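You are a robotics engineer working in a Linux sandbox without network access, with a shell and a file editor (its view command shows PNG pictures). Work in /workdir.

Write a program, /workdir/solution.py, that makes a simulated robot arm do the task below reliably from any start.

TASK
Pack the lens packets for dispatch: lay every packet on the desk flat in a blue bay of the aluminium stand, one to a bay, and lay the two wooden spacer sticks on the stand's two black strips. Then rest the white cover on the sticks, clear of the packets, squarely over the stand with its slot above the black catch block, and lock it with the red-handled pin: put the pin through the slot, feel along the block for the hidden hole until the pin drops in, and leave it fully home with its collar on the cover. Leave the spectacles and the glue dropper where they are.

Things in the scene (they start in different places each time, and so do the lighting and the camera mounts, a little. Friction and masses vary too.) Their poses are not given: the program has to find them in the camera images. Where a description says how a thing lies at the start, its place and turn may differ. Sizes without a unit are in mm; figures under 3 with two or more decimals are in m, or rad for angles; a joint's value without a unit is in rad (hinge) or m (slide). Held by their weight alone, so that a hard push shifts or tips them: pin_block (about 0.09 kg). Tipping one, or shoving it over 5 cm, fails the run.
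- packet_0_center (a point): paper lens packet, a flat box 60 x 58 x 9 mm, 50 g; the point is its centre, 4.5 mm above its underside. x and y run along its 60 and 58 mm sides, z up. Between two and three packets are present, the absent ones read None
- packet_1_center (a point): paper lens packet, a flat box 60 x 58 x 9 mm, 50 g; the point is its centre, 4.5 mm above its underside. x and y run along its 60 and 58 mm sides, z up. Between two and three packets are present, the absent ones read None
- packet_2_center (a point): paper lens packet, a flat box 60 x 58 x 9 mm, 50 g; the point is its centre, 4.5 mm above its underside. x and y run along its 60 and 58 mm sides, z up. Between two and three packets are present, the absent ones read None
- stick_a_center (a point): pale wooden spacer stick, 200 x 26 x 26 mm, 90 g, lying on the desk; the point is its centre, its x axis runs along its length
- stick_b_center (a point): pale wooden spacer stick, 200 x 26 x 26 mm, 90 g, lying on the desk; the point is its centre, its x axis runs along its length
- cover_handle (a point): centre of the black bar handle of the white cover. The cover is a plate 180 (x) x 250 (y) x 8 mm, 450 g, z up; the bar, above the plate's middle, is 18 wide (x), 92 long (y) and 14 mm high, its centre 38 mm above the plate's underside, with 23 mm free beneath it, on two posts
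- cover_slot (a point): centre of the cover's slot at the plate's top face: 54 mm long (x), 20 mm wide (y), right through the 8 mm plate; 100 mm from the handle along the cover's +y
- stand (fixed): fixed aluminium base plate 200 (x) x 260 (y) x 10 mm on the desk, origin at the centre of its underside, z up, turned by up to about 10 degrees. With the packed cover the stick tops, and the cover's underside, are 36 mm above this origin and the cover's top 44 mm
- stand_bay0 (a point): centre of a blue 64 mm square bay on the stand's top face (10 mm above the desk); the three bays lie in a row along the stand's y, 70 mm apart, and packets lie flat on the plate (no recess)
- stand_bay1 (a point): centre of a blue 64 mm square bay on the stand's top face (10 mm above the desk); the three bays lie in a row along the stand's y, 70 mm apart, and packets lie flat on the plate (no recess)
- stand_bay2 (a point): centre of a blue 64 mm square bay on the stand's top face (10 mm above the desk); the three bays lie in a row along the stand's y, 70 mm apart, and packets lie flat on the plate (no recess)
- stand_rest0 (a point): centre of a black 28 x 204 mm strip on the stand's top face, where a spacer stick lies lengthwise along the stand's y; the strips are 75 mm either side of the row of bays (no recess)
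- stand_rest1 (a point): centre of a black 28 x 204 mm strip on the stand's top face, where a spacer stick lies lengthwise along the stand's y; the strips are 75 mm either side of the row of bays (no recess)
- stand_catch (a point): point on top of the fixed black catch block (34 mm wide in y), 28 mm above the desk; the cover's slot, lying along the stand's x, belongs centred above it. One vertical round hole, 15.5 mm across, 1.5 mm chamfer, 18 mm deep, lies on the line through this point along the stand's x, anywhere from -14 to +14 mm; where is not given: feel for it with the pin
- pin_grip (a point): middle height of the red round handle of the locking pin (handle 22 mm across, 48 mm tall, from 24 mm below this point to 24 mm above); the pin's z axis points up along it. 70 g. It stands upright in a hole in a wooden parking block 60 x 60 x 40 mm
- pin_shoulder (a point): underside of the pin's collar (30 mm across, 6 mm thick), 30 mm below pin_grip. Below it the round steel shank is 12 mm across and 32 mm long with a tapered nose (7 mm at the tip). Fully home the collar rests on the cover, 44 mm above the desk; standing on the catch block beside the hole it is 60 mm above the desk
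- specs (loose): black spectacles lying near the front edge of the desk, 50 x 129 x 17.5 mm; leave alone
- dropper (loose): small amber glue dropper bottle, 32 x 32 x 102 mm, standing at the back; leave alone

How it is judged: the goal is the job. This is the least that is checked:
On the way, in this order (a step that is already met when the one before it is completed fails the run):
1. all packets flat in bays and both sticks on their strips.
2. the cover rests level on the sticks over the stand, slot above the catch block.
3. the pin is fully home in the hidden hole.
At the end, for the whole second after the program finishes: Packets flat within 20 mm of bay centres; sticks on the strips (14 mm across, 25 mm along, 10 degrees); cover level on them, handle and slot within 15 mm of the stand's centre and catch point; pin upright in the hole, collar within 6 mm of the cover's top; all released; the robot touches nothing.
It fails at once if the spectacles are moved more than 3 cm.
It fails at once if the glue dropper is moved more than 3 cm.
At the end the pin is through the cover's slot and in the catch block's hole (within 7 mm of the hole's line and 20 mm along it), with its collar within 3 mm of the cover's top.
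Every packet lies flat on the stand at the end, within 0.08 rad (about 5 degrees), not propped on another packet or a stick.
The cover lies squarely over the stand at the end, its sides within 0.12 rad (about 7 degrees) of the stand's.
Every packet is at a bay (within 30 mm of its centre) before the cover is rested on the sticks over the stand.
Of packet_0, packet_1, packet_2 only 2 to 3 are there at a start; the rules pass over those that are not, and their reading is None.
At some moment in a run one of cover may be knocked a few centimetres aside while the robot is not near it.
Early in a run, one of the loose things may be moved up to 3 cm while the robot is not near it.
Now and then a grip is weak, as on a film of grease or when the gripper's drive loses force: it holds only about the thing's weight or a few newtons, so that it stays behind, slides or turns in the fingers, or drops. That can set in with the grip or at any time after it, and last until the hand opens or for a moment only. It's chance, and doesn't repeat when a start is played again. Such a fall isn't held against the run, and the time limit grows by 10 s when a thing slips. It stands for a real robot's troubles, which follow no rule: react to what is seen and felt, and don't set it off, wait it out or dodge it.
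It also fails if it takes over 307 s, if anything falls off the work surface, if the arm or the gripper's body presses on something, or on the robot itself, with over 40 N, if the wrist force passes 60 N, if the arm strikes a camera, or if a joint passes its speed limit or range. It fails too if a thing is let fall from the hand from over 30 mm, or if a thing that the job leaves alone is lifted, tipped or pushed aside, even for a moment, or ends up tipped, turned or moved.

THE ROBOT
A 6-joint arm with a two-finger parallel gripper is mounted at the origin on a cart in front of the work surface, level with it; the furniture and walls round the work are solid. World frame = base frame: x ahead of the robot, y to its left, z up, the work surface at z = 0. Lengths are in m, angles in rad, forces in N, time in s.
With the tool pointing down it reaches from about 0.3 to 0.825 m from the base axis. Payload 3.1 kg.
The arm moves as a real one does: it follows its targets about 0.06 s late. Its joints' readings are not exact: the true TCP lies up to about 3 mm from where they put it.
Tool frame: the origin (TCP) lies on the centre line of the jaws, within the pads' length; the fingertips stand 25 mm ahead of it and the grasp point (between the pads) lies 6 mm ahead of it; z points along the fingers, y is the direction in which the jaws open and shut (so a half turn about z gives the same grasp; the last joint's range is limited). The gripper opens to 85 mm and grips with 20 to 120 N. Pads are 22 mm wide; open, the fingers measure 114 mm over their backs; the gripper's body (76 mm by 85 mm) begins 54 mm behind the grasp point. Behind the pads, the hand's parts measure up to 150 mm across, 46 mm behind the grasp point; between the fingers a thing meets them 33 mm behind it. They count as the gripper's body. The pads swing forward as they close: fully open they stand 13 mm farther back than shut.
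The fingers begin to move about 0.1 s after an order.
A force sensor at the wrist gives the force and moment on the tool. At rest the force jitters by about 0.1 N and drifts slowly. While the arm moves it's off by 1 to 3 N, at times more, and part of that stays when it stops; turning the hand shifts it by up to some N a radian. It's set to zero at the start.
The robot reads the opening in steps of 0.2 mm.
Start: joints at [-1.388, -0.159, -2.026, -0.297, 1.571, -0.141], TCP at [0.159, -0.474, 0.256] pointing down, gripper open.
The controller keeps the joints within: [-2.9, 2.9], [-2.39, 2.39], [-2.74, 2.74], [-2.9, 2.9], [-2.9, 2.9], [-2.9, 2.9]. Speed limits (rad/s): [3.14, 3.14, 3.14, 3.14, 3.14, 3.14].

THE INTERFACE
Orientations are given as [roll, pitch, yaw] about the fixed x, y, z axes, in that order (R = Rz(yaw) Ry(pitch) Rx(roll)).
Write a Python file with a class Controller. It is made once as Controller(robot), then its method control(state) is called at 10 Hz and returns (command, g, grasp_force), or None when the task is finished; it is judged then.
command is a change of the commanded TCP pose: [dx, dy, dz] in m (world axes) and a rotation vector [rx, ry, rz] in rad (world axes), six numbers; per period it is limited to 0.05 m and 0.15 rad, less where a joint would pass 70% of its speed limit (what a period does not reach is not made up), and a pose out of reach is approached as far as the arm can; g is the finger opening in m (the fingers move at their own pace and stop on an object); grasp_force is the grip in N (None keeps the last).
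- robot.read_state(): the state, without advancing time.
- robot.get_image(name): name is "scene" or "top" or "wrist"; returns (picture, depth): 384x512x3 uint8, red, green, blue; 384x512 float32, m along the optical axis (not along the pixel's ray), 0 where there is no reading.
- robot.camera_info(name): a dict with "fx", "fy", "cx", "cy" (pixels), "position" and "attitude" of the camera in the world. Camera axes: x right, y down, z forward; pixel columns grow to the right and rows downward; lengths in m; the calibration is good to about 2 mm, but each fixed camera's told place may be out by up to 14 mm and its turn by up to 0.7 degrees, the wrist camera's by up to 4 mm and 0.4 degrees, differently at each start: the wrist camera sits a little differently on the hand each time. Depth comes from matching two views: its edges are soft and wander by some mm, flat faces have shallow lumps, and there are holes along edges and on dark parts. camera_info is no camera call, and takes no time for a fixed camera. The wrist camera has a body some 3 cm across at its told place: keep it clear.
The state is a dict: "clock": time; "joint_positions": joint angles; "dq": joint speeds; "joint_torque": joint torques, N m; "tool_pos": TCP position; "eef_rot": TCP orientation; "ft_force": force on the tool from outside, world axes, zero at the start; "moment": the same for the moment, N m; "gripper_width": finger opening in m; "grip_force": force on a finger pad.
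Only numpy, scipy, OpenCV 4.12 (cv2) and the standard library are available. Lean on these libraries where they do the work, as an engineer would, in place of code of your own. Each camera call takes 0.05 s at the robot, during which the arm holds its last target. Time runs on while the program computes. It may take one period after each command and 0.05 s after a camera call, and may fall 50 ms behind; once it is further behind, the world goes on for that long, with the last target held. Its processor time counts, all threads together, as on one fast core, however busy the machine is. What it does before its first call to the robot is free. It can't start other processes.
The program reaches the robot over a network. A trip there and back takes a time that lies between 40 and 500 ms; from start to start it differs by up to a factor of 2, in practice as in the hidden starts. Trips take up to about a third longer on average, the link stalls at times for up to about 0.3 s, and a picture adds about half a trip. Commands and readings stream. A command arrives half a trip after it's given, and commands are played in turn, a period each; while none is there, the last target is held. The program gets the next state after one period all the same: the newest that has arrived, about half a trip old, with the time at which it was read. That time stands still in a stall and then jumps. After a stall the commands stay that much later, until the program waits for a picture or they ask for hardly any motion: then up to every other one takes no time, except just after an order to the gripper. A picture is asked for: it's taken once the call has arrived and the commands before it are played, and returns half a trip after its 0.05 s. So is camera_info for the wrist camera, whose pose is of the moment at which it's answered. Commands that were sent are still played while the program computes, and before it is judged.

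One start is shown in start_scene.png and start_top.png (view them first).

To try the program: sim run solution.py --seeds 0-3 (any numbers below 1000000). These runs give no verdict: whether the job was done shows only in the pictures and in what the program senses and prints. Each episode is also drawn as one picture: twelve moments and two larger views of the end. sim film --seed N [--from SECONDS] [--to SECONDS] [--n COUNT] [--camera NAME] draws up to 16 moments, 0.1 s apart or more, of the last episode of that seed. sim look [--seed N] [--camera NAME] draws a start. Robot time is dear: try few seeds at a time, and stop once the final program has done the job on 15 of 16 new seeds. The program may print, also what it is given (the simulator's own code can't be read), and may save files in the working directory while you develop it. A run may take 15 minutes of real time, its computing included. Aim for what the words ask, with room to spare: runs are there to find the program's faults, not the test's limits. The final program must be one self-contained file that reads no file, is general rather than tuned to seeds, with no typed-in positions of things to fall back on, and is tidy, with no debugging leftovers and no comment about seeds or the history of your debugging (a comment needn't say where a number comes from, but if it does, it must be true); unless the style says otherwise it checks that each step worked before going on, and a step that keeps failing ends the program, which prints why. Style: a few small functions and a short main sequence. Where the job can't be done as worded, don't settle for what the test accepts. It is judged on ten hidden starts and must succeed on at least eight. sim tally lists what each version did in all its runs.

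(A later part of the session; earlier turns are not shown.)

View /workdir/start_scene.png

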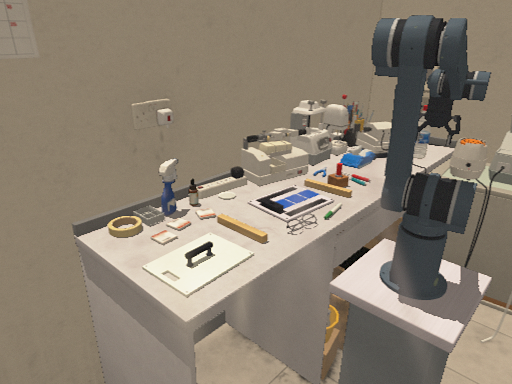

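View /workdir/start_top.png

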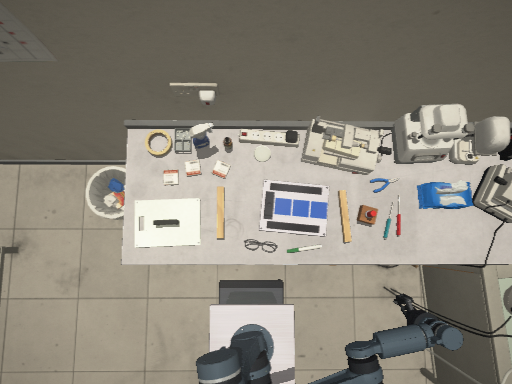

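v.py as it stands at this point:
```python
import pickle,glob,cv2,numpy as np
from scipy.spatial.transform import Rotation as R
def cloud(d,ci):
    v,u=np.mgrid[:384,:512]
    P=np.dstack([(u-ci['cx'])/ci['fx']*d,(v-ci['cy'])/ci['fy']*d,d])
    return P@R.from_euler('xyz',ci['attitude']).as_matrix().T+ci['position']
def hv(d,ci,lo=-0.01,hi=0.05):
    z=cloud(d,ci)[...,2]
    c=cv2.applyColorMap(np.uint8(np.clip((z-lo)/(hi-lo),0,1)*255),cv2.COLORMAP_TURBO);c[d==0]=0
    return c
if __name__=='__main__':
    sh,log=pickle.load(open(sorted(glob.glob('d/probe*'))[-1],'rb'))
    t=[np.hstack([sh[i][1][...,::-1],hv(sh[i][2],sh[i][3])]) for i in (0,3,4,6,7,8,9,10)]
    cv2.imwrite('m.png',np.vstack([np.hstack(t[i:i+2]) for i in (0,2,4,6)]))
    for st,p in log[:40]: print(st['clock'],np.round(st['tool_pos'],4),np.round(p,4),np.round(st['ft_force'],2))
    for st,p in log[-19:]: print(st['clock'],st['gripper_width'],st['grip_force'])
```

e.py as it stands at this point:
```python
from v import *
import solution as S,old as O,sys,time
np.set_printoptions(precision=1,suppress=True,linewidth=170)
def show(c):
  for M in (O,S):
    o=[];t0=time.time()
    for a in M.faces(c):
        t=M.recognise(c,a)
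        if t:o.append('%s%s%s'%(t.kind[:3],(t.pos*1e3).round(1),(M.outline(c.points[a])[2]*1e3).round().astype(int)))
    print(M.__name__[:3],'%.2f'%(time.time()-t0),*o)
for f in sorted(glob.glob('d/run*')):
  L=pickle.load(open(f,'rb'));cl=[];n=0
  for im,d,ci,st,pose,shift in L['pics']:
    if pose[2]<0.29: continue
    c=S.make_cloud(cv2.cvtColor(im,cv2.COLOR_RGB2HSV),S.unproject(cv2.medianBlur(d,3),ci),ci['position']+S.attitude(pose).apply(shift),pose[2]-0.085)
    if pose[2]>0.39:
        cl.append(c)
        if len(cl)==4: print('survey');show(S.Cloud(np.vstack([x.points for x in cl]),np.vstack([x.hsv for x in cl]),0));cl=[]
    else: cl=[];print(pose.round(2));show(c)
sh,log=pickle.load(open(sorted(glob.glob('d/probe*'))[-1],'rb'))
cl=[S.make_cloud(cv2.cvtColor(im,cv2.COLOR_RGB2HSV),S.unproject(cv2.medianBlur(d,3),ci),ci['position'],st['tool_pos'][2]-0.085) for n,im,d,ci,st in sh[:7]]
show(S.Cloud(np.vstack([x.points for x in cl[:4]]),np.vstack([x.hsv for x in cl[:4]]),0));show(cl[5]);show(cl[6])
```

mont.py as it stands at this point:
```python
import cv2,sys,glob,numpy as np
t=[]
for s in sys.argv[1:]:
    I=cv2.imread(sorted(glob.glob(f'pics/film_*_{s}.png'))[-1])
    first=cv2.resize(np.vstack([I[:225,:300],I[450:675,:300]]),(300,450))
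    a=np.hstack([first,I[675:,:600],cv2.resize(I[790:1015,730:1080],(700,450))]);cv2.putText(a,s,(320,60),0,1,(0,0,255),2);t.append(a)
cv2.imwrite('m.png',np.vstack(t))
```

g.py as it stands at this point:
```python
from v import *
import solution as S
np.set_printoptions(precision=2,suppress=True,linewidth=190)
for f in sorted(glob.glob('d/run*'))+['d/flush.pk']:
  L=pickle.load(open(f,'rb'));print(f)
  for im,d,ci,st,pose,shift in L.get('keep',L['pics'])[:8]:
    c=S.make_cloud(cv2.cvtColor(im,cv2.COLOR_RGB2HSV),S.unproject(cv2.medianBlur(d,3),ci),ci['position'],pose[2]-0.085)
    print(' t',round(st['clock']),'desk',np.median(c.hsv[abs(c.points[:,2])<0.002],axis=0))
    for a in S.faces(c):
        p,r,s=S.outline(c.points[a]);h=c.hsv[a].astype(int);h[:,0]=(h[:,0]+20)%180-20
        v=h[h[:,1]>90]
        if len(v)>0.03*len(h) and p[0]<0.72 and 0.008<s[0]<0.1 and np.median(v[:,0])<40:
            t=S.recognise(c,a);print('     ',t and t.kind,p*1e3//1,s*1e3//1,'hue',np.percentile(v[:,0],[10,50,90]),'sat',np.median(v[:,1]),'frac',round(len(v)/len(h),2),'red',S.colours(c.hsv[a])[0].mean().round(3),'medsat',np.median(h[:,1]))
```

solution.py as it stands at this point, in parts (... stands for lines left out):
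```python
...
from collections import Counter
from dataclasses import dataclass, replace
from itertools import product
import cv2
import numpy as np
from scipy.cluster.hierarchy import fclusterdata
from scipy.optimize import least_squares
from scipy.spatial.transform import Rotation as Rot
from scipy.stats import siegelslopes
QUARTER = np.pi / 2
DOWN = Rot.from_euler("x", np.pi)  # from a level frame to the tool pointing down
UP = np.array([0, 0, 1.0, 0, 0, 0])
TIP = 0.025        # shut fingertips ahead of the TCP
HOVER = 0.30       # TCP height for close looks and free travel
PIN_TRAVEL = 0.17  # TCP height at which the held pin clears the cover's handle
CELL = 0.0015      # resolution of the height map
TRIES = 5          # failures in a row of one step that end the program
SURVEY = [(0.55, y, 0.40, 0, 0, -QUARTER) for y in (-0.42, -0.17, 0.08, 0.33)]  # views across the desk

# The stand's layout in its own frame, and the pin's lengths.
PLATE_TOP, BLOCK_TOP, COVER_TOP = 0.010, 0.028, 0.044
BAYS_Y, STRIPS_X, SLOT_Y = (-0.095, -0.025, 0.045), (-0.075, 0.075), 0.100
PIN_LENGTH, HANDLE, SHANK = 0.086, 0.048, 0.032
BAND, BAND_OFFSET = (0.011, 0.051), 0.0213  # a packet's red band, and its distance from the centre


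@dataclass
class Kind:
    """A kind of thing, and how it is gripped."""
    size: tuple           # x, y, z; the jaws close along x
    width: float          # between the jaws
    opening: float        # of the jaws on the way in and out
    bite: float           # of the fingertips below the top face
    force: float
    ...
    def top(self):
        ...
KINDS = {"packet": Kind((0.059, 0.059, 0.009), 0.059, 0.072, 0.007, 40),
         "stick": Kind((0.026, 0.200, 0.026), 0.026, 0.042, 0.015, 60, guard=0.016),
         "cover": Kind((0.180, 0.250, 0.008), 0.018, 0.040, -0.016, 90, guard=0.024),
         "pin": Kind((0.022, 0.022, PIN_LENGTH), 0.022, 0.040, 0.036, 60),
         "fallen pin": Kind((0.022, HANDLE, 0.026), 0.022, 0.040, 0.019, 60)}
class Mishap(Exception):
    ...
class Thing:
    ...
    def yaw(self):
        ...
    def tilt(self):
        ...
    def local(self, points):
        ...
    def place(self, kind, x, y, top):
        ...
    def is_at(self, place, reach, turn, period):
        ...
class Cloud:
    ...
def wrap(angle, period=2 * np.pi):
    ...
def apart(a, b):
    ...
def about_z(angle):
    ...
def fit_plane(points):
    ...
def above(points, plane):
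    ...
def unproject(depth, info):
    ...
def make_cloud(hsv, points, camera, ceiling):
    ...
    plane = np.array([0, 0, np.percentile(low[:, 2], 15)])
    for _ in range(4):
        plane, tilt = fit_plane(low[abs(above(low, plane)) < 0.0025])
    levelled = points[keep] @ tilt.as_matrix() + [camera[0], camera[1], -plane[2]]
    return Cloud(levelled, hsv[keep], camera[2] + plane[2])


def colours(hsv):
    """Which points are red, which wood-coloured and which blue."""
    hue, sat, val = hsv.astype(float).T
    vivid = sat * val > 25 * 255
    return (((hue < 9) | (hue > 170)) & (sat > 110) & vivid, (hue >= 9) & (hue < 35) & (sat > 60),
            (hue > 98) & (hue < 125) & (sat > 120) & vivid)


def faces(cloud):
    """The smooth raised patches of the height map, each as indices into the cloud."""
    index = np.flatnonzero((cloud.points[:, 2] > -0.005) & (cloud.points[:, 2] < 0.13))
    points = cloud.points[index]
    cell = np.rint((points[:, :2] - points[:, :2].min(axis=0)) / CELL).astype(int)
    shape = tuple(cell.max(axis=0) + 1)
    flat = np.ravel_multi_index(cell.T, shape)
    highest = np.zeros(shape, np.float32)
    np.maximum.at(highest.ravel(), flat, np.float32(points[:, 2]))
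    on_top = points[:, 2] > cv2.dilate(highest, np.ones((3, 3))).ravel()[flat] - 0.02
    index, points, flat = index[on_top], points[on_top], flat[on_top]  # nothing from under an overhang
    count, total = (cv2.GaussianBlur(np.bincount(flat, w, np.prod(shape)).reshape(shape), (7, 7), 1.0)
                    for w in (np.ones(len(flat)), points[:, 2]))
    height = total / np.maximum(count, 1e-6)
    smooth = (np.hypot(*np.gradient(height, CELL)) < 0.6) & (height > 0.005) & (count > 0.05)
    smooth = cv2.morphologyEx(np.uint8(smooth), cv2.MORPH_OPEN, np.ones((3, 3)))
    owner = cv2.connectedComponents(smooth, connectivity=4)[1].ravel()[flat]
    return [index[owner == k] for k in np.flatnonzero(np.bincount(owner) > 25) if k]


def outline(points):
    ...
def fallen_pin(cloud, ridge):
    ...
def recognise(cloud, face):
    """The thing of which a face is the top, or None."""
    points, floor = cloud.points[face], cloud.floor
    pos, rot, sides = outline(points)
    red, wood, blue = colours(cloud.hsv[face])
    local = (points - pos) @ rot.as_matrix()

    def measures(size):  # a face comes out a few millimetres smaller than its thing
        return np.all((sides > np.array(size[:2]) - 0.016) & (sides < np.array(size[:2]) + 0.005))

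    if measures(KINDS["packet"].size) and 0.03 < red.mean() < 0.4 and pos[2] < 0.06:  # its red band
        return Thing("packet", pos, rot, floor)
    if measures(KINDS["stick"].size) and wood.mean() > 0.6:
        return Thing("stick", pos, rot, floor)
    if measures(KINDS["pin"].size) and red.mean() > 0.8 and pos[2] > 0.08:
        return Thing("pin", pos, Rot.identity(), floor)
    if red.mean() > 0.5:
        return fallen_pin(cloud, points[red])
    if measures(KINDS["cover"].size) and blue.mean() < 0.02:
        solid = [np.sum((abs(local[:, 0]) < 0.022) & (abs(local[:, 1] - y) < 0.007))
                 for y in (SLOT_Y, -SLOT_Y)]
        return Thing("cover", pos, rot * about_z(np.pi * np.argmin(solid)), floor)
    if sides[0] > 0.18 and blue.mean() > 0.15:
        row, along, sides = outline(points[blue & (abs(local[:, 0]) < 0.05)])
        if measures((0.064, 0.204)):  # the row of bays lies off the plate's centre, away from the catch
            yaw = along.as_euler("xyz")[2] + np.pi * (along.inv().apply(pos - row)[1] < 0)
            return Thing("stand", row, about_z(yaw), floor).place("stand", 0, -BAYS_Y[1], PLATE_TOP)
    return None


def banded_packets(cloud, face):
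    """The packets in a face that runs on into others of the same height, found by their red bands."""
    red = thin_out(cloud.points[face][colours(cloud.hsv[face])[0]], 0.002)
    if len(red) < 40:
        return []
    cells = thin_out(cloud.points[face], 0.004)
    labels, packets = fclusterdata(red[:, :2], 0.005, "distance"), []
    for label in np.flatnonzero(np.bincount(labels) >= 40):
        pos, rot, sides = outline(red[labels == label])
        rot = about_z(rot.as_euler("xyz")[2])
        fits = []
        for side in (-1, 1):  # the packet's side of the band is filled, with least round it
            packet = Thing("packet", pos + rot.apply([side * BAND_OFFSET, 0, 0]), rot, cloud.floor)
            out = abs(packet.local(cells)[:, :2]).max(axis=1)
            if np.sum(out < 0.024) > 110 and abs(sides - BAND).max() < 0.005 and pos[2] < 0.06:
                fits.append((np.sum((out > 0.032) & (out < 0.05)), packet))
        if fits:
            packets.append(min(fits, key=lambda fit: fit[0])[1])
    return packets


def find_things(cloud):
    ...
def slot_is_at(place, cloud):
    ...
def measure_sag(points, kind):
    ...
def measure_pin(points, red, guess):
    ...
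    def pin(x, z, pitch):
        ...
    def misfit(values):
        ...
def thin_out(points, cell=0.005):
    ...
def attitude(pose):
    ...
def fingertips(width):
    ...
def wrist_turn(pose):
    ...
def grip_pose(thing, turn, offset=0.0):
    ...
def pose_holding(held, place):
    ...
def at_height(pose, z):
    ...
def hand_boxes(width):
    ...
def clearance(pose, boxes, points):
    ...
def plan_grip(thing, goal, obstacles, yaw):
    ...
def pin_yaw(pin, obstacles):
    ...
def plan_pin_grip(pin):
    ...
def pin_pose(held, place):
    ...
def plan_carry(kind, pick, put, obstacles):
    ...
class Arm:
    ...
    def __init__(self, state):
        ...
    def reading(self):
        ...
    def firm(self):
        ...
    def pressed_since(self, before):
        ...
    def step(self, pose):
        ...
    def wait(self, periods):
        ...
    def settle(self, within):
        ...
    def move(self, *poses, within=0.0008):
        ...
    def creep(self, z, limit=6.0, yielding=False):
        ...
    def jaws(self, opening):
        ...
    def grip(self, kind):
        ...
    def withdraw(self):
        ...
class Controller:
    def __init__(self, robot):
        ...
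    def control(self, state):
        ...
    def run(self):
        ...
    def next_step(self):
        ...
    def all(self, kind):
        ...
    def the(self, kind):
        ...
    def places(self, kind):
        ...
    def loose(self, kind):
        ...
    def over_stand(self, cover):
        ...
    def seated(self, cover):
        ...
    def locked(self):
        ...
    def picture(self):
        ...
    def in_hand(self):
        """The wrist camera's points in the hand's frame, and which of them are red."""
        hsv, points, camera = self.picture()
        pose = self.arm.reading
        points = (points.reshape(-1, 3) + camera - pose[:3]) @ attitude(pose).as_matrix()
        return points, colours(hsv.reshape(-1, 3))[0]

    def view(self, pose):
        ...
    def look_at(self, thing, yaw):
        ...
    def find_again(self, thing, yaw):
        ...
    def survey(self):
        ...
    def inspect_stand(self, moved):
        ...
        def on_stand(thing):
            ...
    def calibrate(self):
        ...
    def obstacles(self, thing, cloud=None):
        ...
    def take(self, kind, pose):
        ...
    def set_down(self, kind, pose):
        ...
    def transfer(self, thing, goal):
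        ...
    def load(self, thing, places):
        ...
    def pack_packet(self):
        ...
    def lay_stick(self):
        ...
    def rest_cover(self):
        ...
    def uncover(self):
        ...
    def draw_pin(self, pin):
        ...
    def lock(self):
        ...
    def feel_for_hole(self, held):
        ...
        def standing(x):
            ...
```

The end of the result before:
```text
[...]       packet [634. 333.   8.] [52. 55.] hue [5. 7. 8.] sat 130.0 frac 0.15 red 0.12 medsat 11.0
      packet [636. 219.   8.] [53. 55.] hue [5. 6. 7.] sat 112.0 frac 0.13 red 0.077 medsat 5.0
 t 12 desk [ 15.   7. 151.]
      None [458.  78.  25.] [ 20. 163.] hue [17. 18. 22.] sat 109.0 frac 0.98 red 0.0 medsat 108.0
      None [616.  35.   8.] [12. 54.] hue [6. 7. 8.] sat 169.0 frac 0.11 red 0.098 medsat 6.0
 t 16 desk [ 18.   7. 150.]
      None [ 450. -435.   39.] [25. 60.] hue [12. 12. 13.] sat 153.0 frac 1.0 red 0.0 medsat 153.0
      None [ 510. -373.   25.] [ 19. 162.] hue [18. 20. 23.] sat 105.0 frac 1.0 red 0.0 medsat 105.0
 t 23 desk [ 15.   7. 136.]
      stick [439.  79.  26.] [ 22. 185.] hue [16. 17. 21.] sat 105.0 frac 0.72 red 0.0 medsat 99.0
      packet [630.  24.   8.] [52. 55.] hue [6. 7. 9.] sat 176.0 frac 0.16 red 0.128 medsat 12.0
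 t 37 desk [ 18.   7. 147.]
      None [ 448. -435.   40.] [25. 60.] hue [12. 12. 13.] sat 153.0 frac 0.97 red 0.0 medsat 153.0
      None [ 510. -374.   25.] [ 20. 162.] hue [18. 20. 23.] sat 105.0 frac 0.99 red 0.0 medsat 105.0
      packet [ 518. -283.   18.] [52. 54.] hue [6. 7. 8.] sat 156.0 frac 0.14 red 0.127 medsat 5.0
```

```bash
cd /workdir; cat > h.py <<'E'
from v import *
import solution as S
np.set_printoptions(precision=2,suppress=True,linewidth=190)
L=pickle.load(open('d/run_2246864.pk','rb'));t=[]
for k in (3,6):
    im,d,ci,st,pose,shift=L['pics'][k]
    c=S.make_cloud(cv2.cvtColor(im,cv2.COLOR_RGB2HSV),S.unproject(cv2.medianBlur(d,3),ci),ci['position'],pose[2]-0.085)
    for a in S.faces(c):
        p,r,s=S.outline(c.points[a]);h=c.hsv[a]
        if p[2]<0.012 and s[0]>0.02 and p[0]<0.7: print(k,p*1e3,s*1e3,np.percentile(h[:,1],[50,85,90,95,99]),np.median(h[h[:,1]>np.percentile(h[:,1],90)],axis=0))
    t.append(np.hstack([im[...,::-1],hv(d,ci)]))
cv2.imwrite('m.png',cv2.resize(np.vstack(t),None,fx=1.6,fy=1.6))
E
python3 h.py
```

View /workdir/m.png

```text
3 [444.8  291.21   7.99] [177.69 233.01] [23. 25. 25. 26. 28.] [ 22.  26. 140.]
3 [616.41 360.44   8.67] [53.08 54.9 ] [31.   69.55 78.   84.   89.  ] [  7.  84. 113.]
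3 [653.06 219.94   8.49] [53.74 54.99] [ 31.  87. 103. 135. 163.] [  7.  135.5 102. ]
6 [440.07 279.31   8.02] [179.28 248.49] [23. 25. 26. 26. 28.] [ 21.  27. 133.]
6 [471.56 -43.73  10.53] [22.27 40.09] [18.   23.   28.   43.   54.88] [18. 43. 28.]
6 [578.31 -86.55  10.29] [ 91.67 135.62] [ 19.   34.   43.  168.  185.7] [111. 169.  89.]
6 [612.16 357.7    8.53] [54.29 55.55] [ 32.    86.55 103.7  141.   178.57] [  7. 141.  97.]
6 [649.95 216.89   8.47] [52.93 56.2 ] [ 32.    74.    81.    87.   102.19] [  7.  87. 107.]
```

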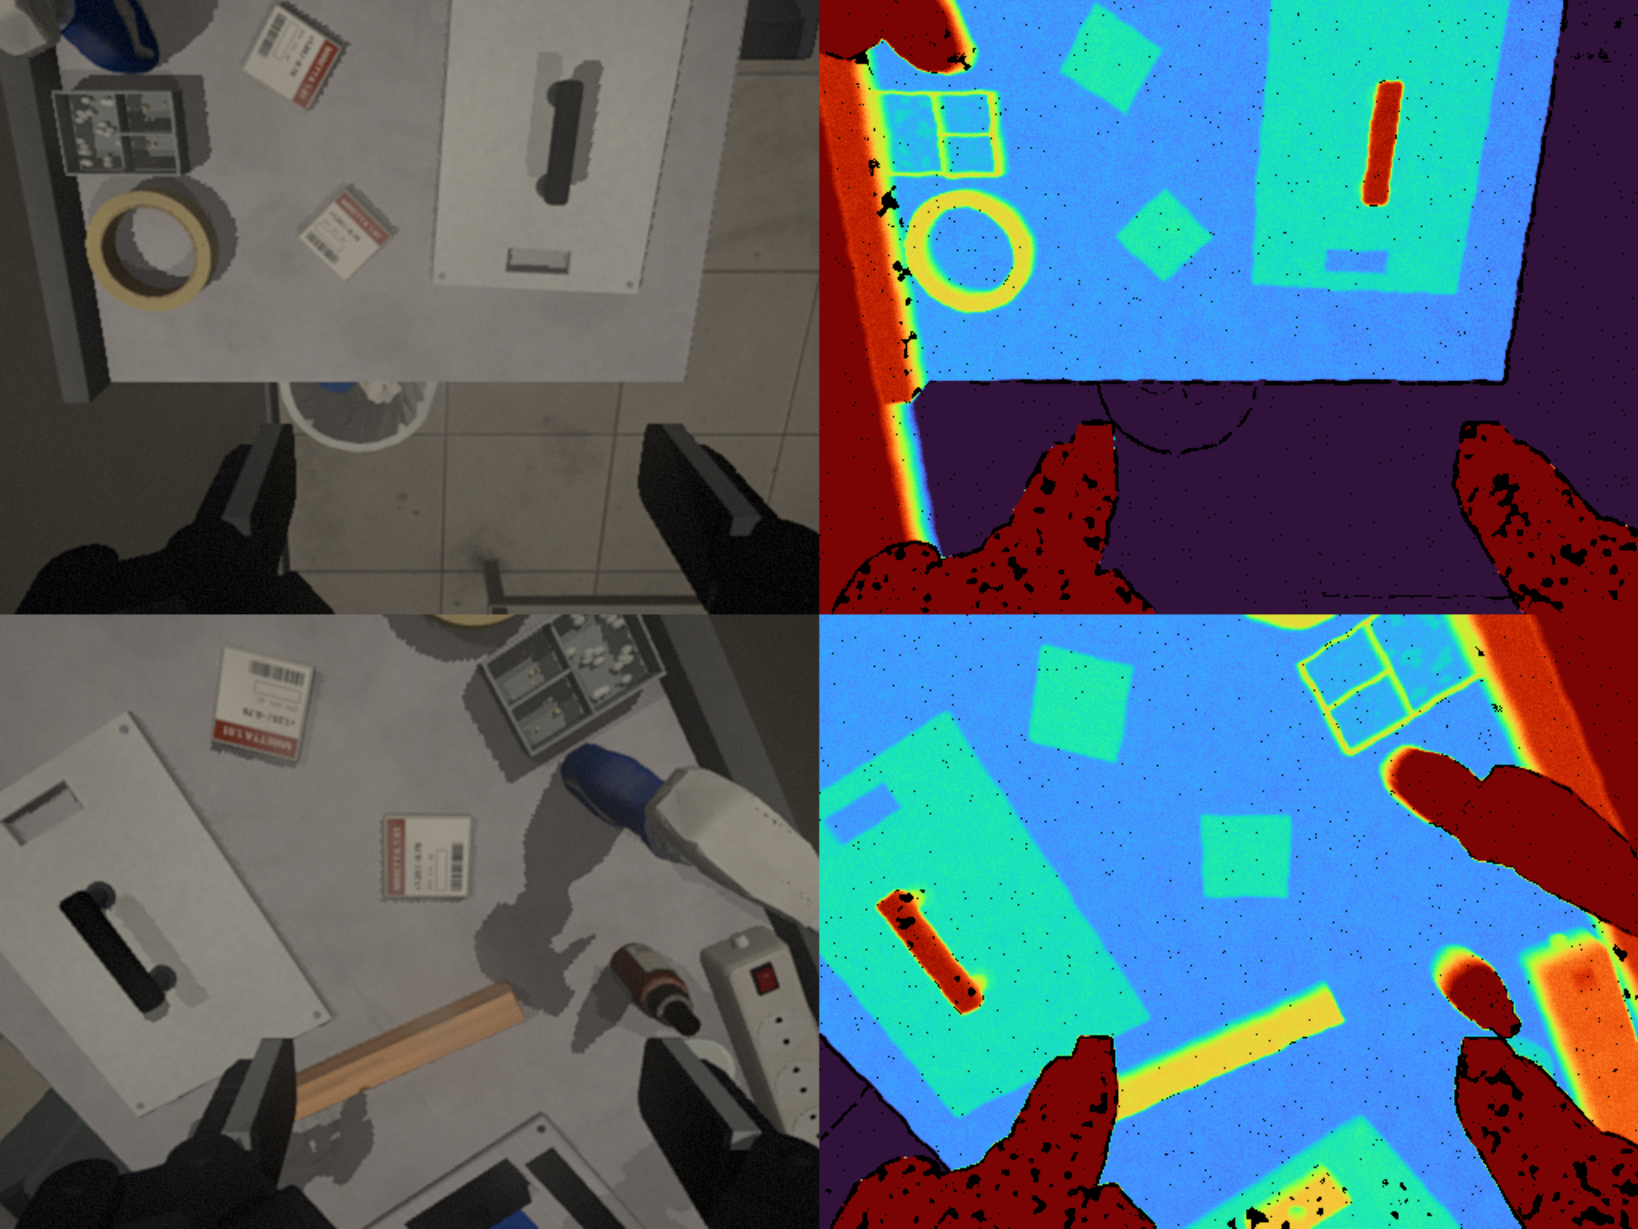

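```bash
cd /workdir; cp solution.py old.py; python3 - <<'E'
s=open('solution.py').read()
def rep(a,b):
    global s
    assert s.count(a)==1,a
    s=s.replace(a,b)
def between(a,b,new):
    global s
    i=s.index(a); j=s.index(b,i) if b else len(s)
    s=s[:i]+new+s[j:]
between('def colours(','def faces(','''def coloured(hsv, colour):
    """Which points have a colour, even where glare washes it out."""
    low, high, least = COLOURS[colour]
    hue, sat, val = hsv.astype(float).T
    return ((hue - low) % 180 < high - low) & (sat > least) & (sat * val > 15 * 255)


''')
rep('''distance from the centre
''','''distance from the centre

# Range of hue and least saturation, on OpenCV's scales.
COLOURS = {"red": (-10, 7, 70), "band": (-10, 12, 55), "wood": (8, 35, 45), "blue": (98, 125, 80)}
''')
rep("red, wood, blue = colours(cloud.hsv[face])","red, band, wood, blue = (coloured(cloud.hsv[face], name) for name in ('red', 'band', 'wood', 'blue'))".replace("'",'"'))
rep('''    if measures(KINDS["packet"].size) and 0.03 < red.mean() < 0.4 and pos[2] < 0.06:  # its red band''','''    pale = np.median(cloud.hsv[face, 1]) < 80
    if measures(KINDS["packet"].size) and pale and band.mean() > 0.03 and pos[2] < 0.06:''')
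rep("and wood.mean() > 0.6:","and wood.mean() > 0.6 and pos[2] > 0.02:")
rep("colours(cloud.hsv[face])[0]]",'coloured(cloud.hsv[face], "band")]')
rep("colours(hsv.reshape(-1, 3))[0]",'coloured(hsv.reshape(-1, 3), "red")')
rep("(0.011, 0.051), 0.0213","(0.012, 0.052), 0.0213")
open('solution.py','w').write(s)
E
cat > e.py <<'E'
from v import *
import solution as S,old as O
np.set_printoptions(precision=1,suppress=True,linewidth=200)
def show(tag,c):
    a,b=O.find_things(c),S.find_things(c)
    d=[]
    for t in b:
        m=[u for u in a if u.kind==t.kind and S.apart(t,u)<0.01]
        d.append(t.kind[:3]+(':%.1f'%(1e3*S.apart(t,m[0])) if m else ':NEW%s'%(t.pos*1e3)))
    d+=['LOST '+u.kind for u in a if not any(u.kind==t.kind and S.apart(t,u)<0.01 for t in b)]
    fr=[]
    for f in S.faces(c):
        t=S.recognise(c,f)
        if t and t.kind=='packet':
            q=S.banded_packets(c,f); fr.append('%.2f/%s'%(S.coloured(c.hsv[f],'band').mean(),'%.1f'%(1e3*S.apart(q[0],t)) if q else 'x'))
    print(tag,*d,'|',*fr)
mk=lambda im,d,ci,z:S.make_cloud(cv2.cvtColor(im,cv2.COLOR_RGB2HSV),S.unproject(cv2.medianBlur(d,3),ci),ci['position'],z-0.085)
for f in sorted(glob.glob('d/run*'))+['d/flush.pk']:
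  L=pickle.load(open(f,'rb'));cl=[];print(f)
  for im,d,ci,st,pose,shift in L.get('keep',L['pics']):
    if pose[2]<0.29: continue
    c=mk(im,d,ci,pose[2]);show(round(st['clock']),c)
    if pose[2]>0.39:
        cl.append(c)
        if len(cl)==4: show('survey',S.Cloud(np.vstack([x.points for x in cl]),np.vstack([x.hsv for x in cl]),0));cl=[]
for f in sorted(glob.glob('d/probe*')):
  for n,im,d,ci,st in pickle.load(open(f,'rb'))[0]:
    if n=='wrist' and st['tool_pos'][2]>0.2 and st['tool_pos'][0]>0.3: show('probe',mk(im,d,ci,st['tool_pos'][2]))
E
python3 e.py
```

```text
d/run_2246831.pk
4 sti:0.0 sta:0.1 pin:0.0 |
6 sta:0.4 pac:0.0 | 0.15/0.8
7 sti:0.0 cov:0.0 pac:0.0 pac:0.0 pac:0.0 | 0.18/0.6 0.15/0.8 0.14/1.5
9 cov:0.0 pac:0.0 pac:0.0 | 0.16/0.6 0.16/0.7
survey sti:0.0 cov:0.0 sta:0.3 pin:0.0 pac:0.0 pac:0.0 pac:0.0 | 0.17/0.6 0.14/1.0 0.14/0.6
12 sti:0.0 sta:0.2 pac:0.0 | 0.16/0.9
16 sta:0.2 |
23 sti:0.0 pac:0.0 | 0.18/0.4
d/run_2246864.pk
4 sti:0.0 pin:0.0 sta:0.6 |
6 sta:0.6 sti:0.0 |
8 cov:0.0 sti:0.0 pac:0.0 pac:0.0 | 0.18/1.5 0.21/0.4
9 pac:NEW[616.4 360.4   8.7] pac:0.0 | 0.18/0.9 0.20/0.1
survey sti:0.0 cov:0.0 pin:0.0 sta:0.1 sti:0.0 pac:0.0 pac:0.0 | 0.19/0.7 0.21/x
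12 sta:0.4 |
16 sta:0.2 |
25 cov:0.0 pac:0.0 pac:NEW[649.9 216.9   8.5] | 0.21/0.5 0.20/0.8
d/flush.pk
4 sti:0.0 sta:0.3 pin:0.0 |
6 sti:0.0 sta:0.2 pac:0.0 pac:0.0 | 0.18/x 0.07/x
8 sti:0.0 cov:0.0 pac:0.0 pac:0.0 pac:0.0 | 0.19/0.8 0.19/0.6 0.20/0.7
9 cov:0.0 pac:0.0 pac:0.0 | 0.19/0.7 0.18/0.7
survey sti:0.0 cov:0.0 sti:0.0 sta:0.2 pin:0.0 pac:0.0 pac:0.0 pac:0.0 | 0.19/1.3 0.19/0.8 0.17/1.6
12 sta:0.1 |
16 sta:0.1 |
23 sti:0.0 pac:0.0 | 0.20/0.6
37 sta:0.2 pac:0.0 | 0.17/1.3
39 pac:0.0 pac:0.0 | 0.19/0.6 0.19/0.9
48 pac:0.9 pac:0.7 cov:0.0 |
50 sti:0.0 pac:0.9 |
51 sti:0.0 sta:0.2 pac:0.0 | 0.18/0.5
53 sti:0.0 sta:0.3 pin:0.0 pac:0.0 | 0.20/0.9
survey sti:0.0 sti:0.0 sta:0.2 pac:0.7 pac:1.2 cov:0.0 pin:0.0 pac:0.0 | 0.18/0.6
56 pac:1.2 pac:0.4 cov:0.0 |
probe sti:0.0 sta:0.2 pin:0.0 |
probe sta:0.1 |
probe sti:0.0 |
probe cov:0.0 sti:0.0 pac:0.0 pac:0.0 pac:0.0 | 0.19/0.5 0.18/0.5 0.19/0.2
probe cov:0.0 sti:0.0 |
probe cov:0.0 sti:0.0 |
probe sti:0.0 sta:0.5 pin:0.0 |
probe sti:0.0 sti:0.0 sta:0.5 |
probe cov:0.0 sti:0.0 pac:0.0 pac:0.0 pac:0.0 | 0.22/0.4 0.21/0.6 0.20/0.3
probe cov:0.0 pac:0.0 pac:0.0 | 0.21/0.4 0.20/1.1
probe cov:0.0 sti:0.0 pac:0.0 pac:0.0 | 0.21/0.5 0.20/0.4
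probe sta:0.4 |
probe sti:0.0 sta:0.3 |
```

```bash
cd /workdir; rm old.py; sed -i 's/abs(sides - BAND).max() < 0.005/abs(sides - BAND).max() < 0.007/' solution.py; awk 'length>110{print FNR": "length}' solution.py; grep -n "colours(" solution.py; md5sum solution.py; sim run solution.py --seeds 400-403; python3 mont.py 400 401 402 403
```

View /workdir/m.png

```text
2978028e0ed16f35b9ffd9b588803878  solution.py
seed 400: ran (164.7 s, 1.12 s of it while the program computed)
  peaks (forces smoothed over 0.04 s; joint_speed as a share of its limit): {'wrist_N': 22.98, 'joint_speed': 0.47}
  printed:
    Packed and locked.
seed 401: ran (225.32 s, 2.52 s of it while the program computed)
  peaks (forces smoothed over 0.04 s; joint_speed as a share of its limit): {'wrist_N': 18.83, 'joint_speed': 0.47}
  printed:
    pack_packet: the thing slipped out of the hand
    pack_packet: the grip on the packet is weak
    Packed and locked.
seed 402: ran (184.27 s, 1.57 s of it while the program computed)
  peaks (forces smoothed over 0.04 s; joint_speed as a share of its limit): {'wrist_N': 22.8, 'joint_speed': 0.49}
  printed:
    Packed and locked.
seed 403: ran (232.67 s, 2.43 s of it while the program computed)
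  peaks (forces smoothed over 0.04 s; joint_speed as a share of its limit): {'wrist_N': 19.62, 'joint_speed': 0.47}
  printed:
    pack_packet: the thing slipped out of the hand
    lay_stick: the thing slipped out of the hand
    Packed and locked.
seed 400 drawn, picture: /workdir/pics/film_48_400.png
seed 401 drawn, picture: /workdir/pics/film_48_401.png
seed 402 drawn, picture: /workdir/pics/film_48_402.png
seed 403 drawn, picture: /workdir/pics/film_48_403.png
4 run
```

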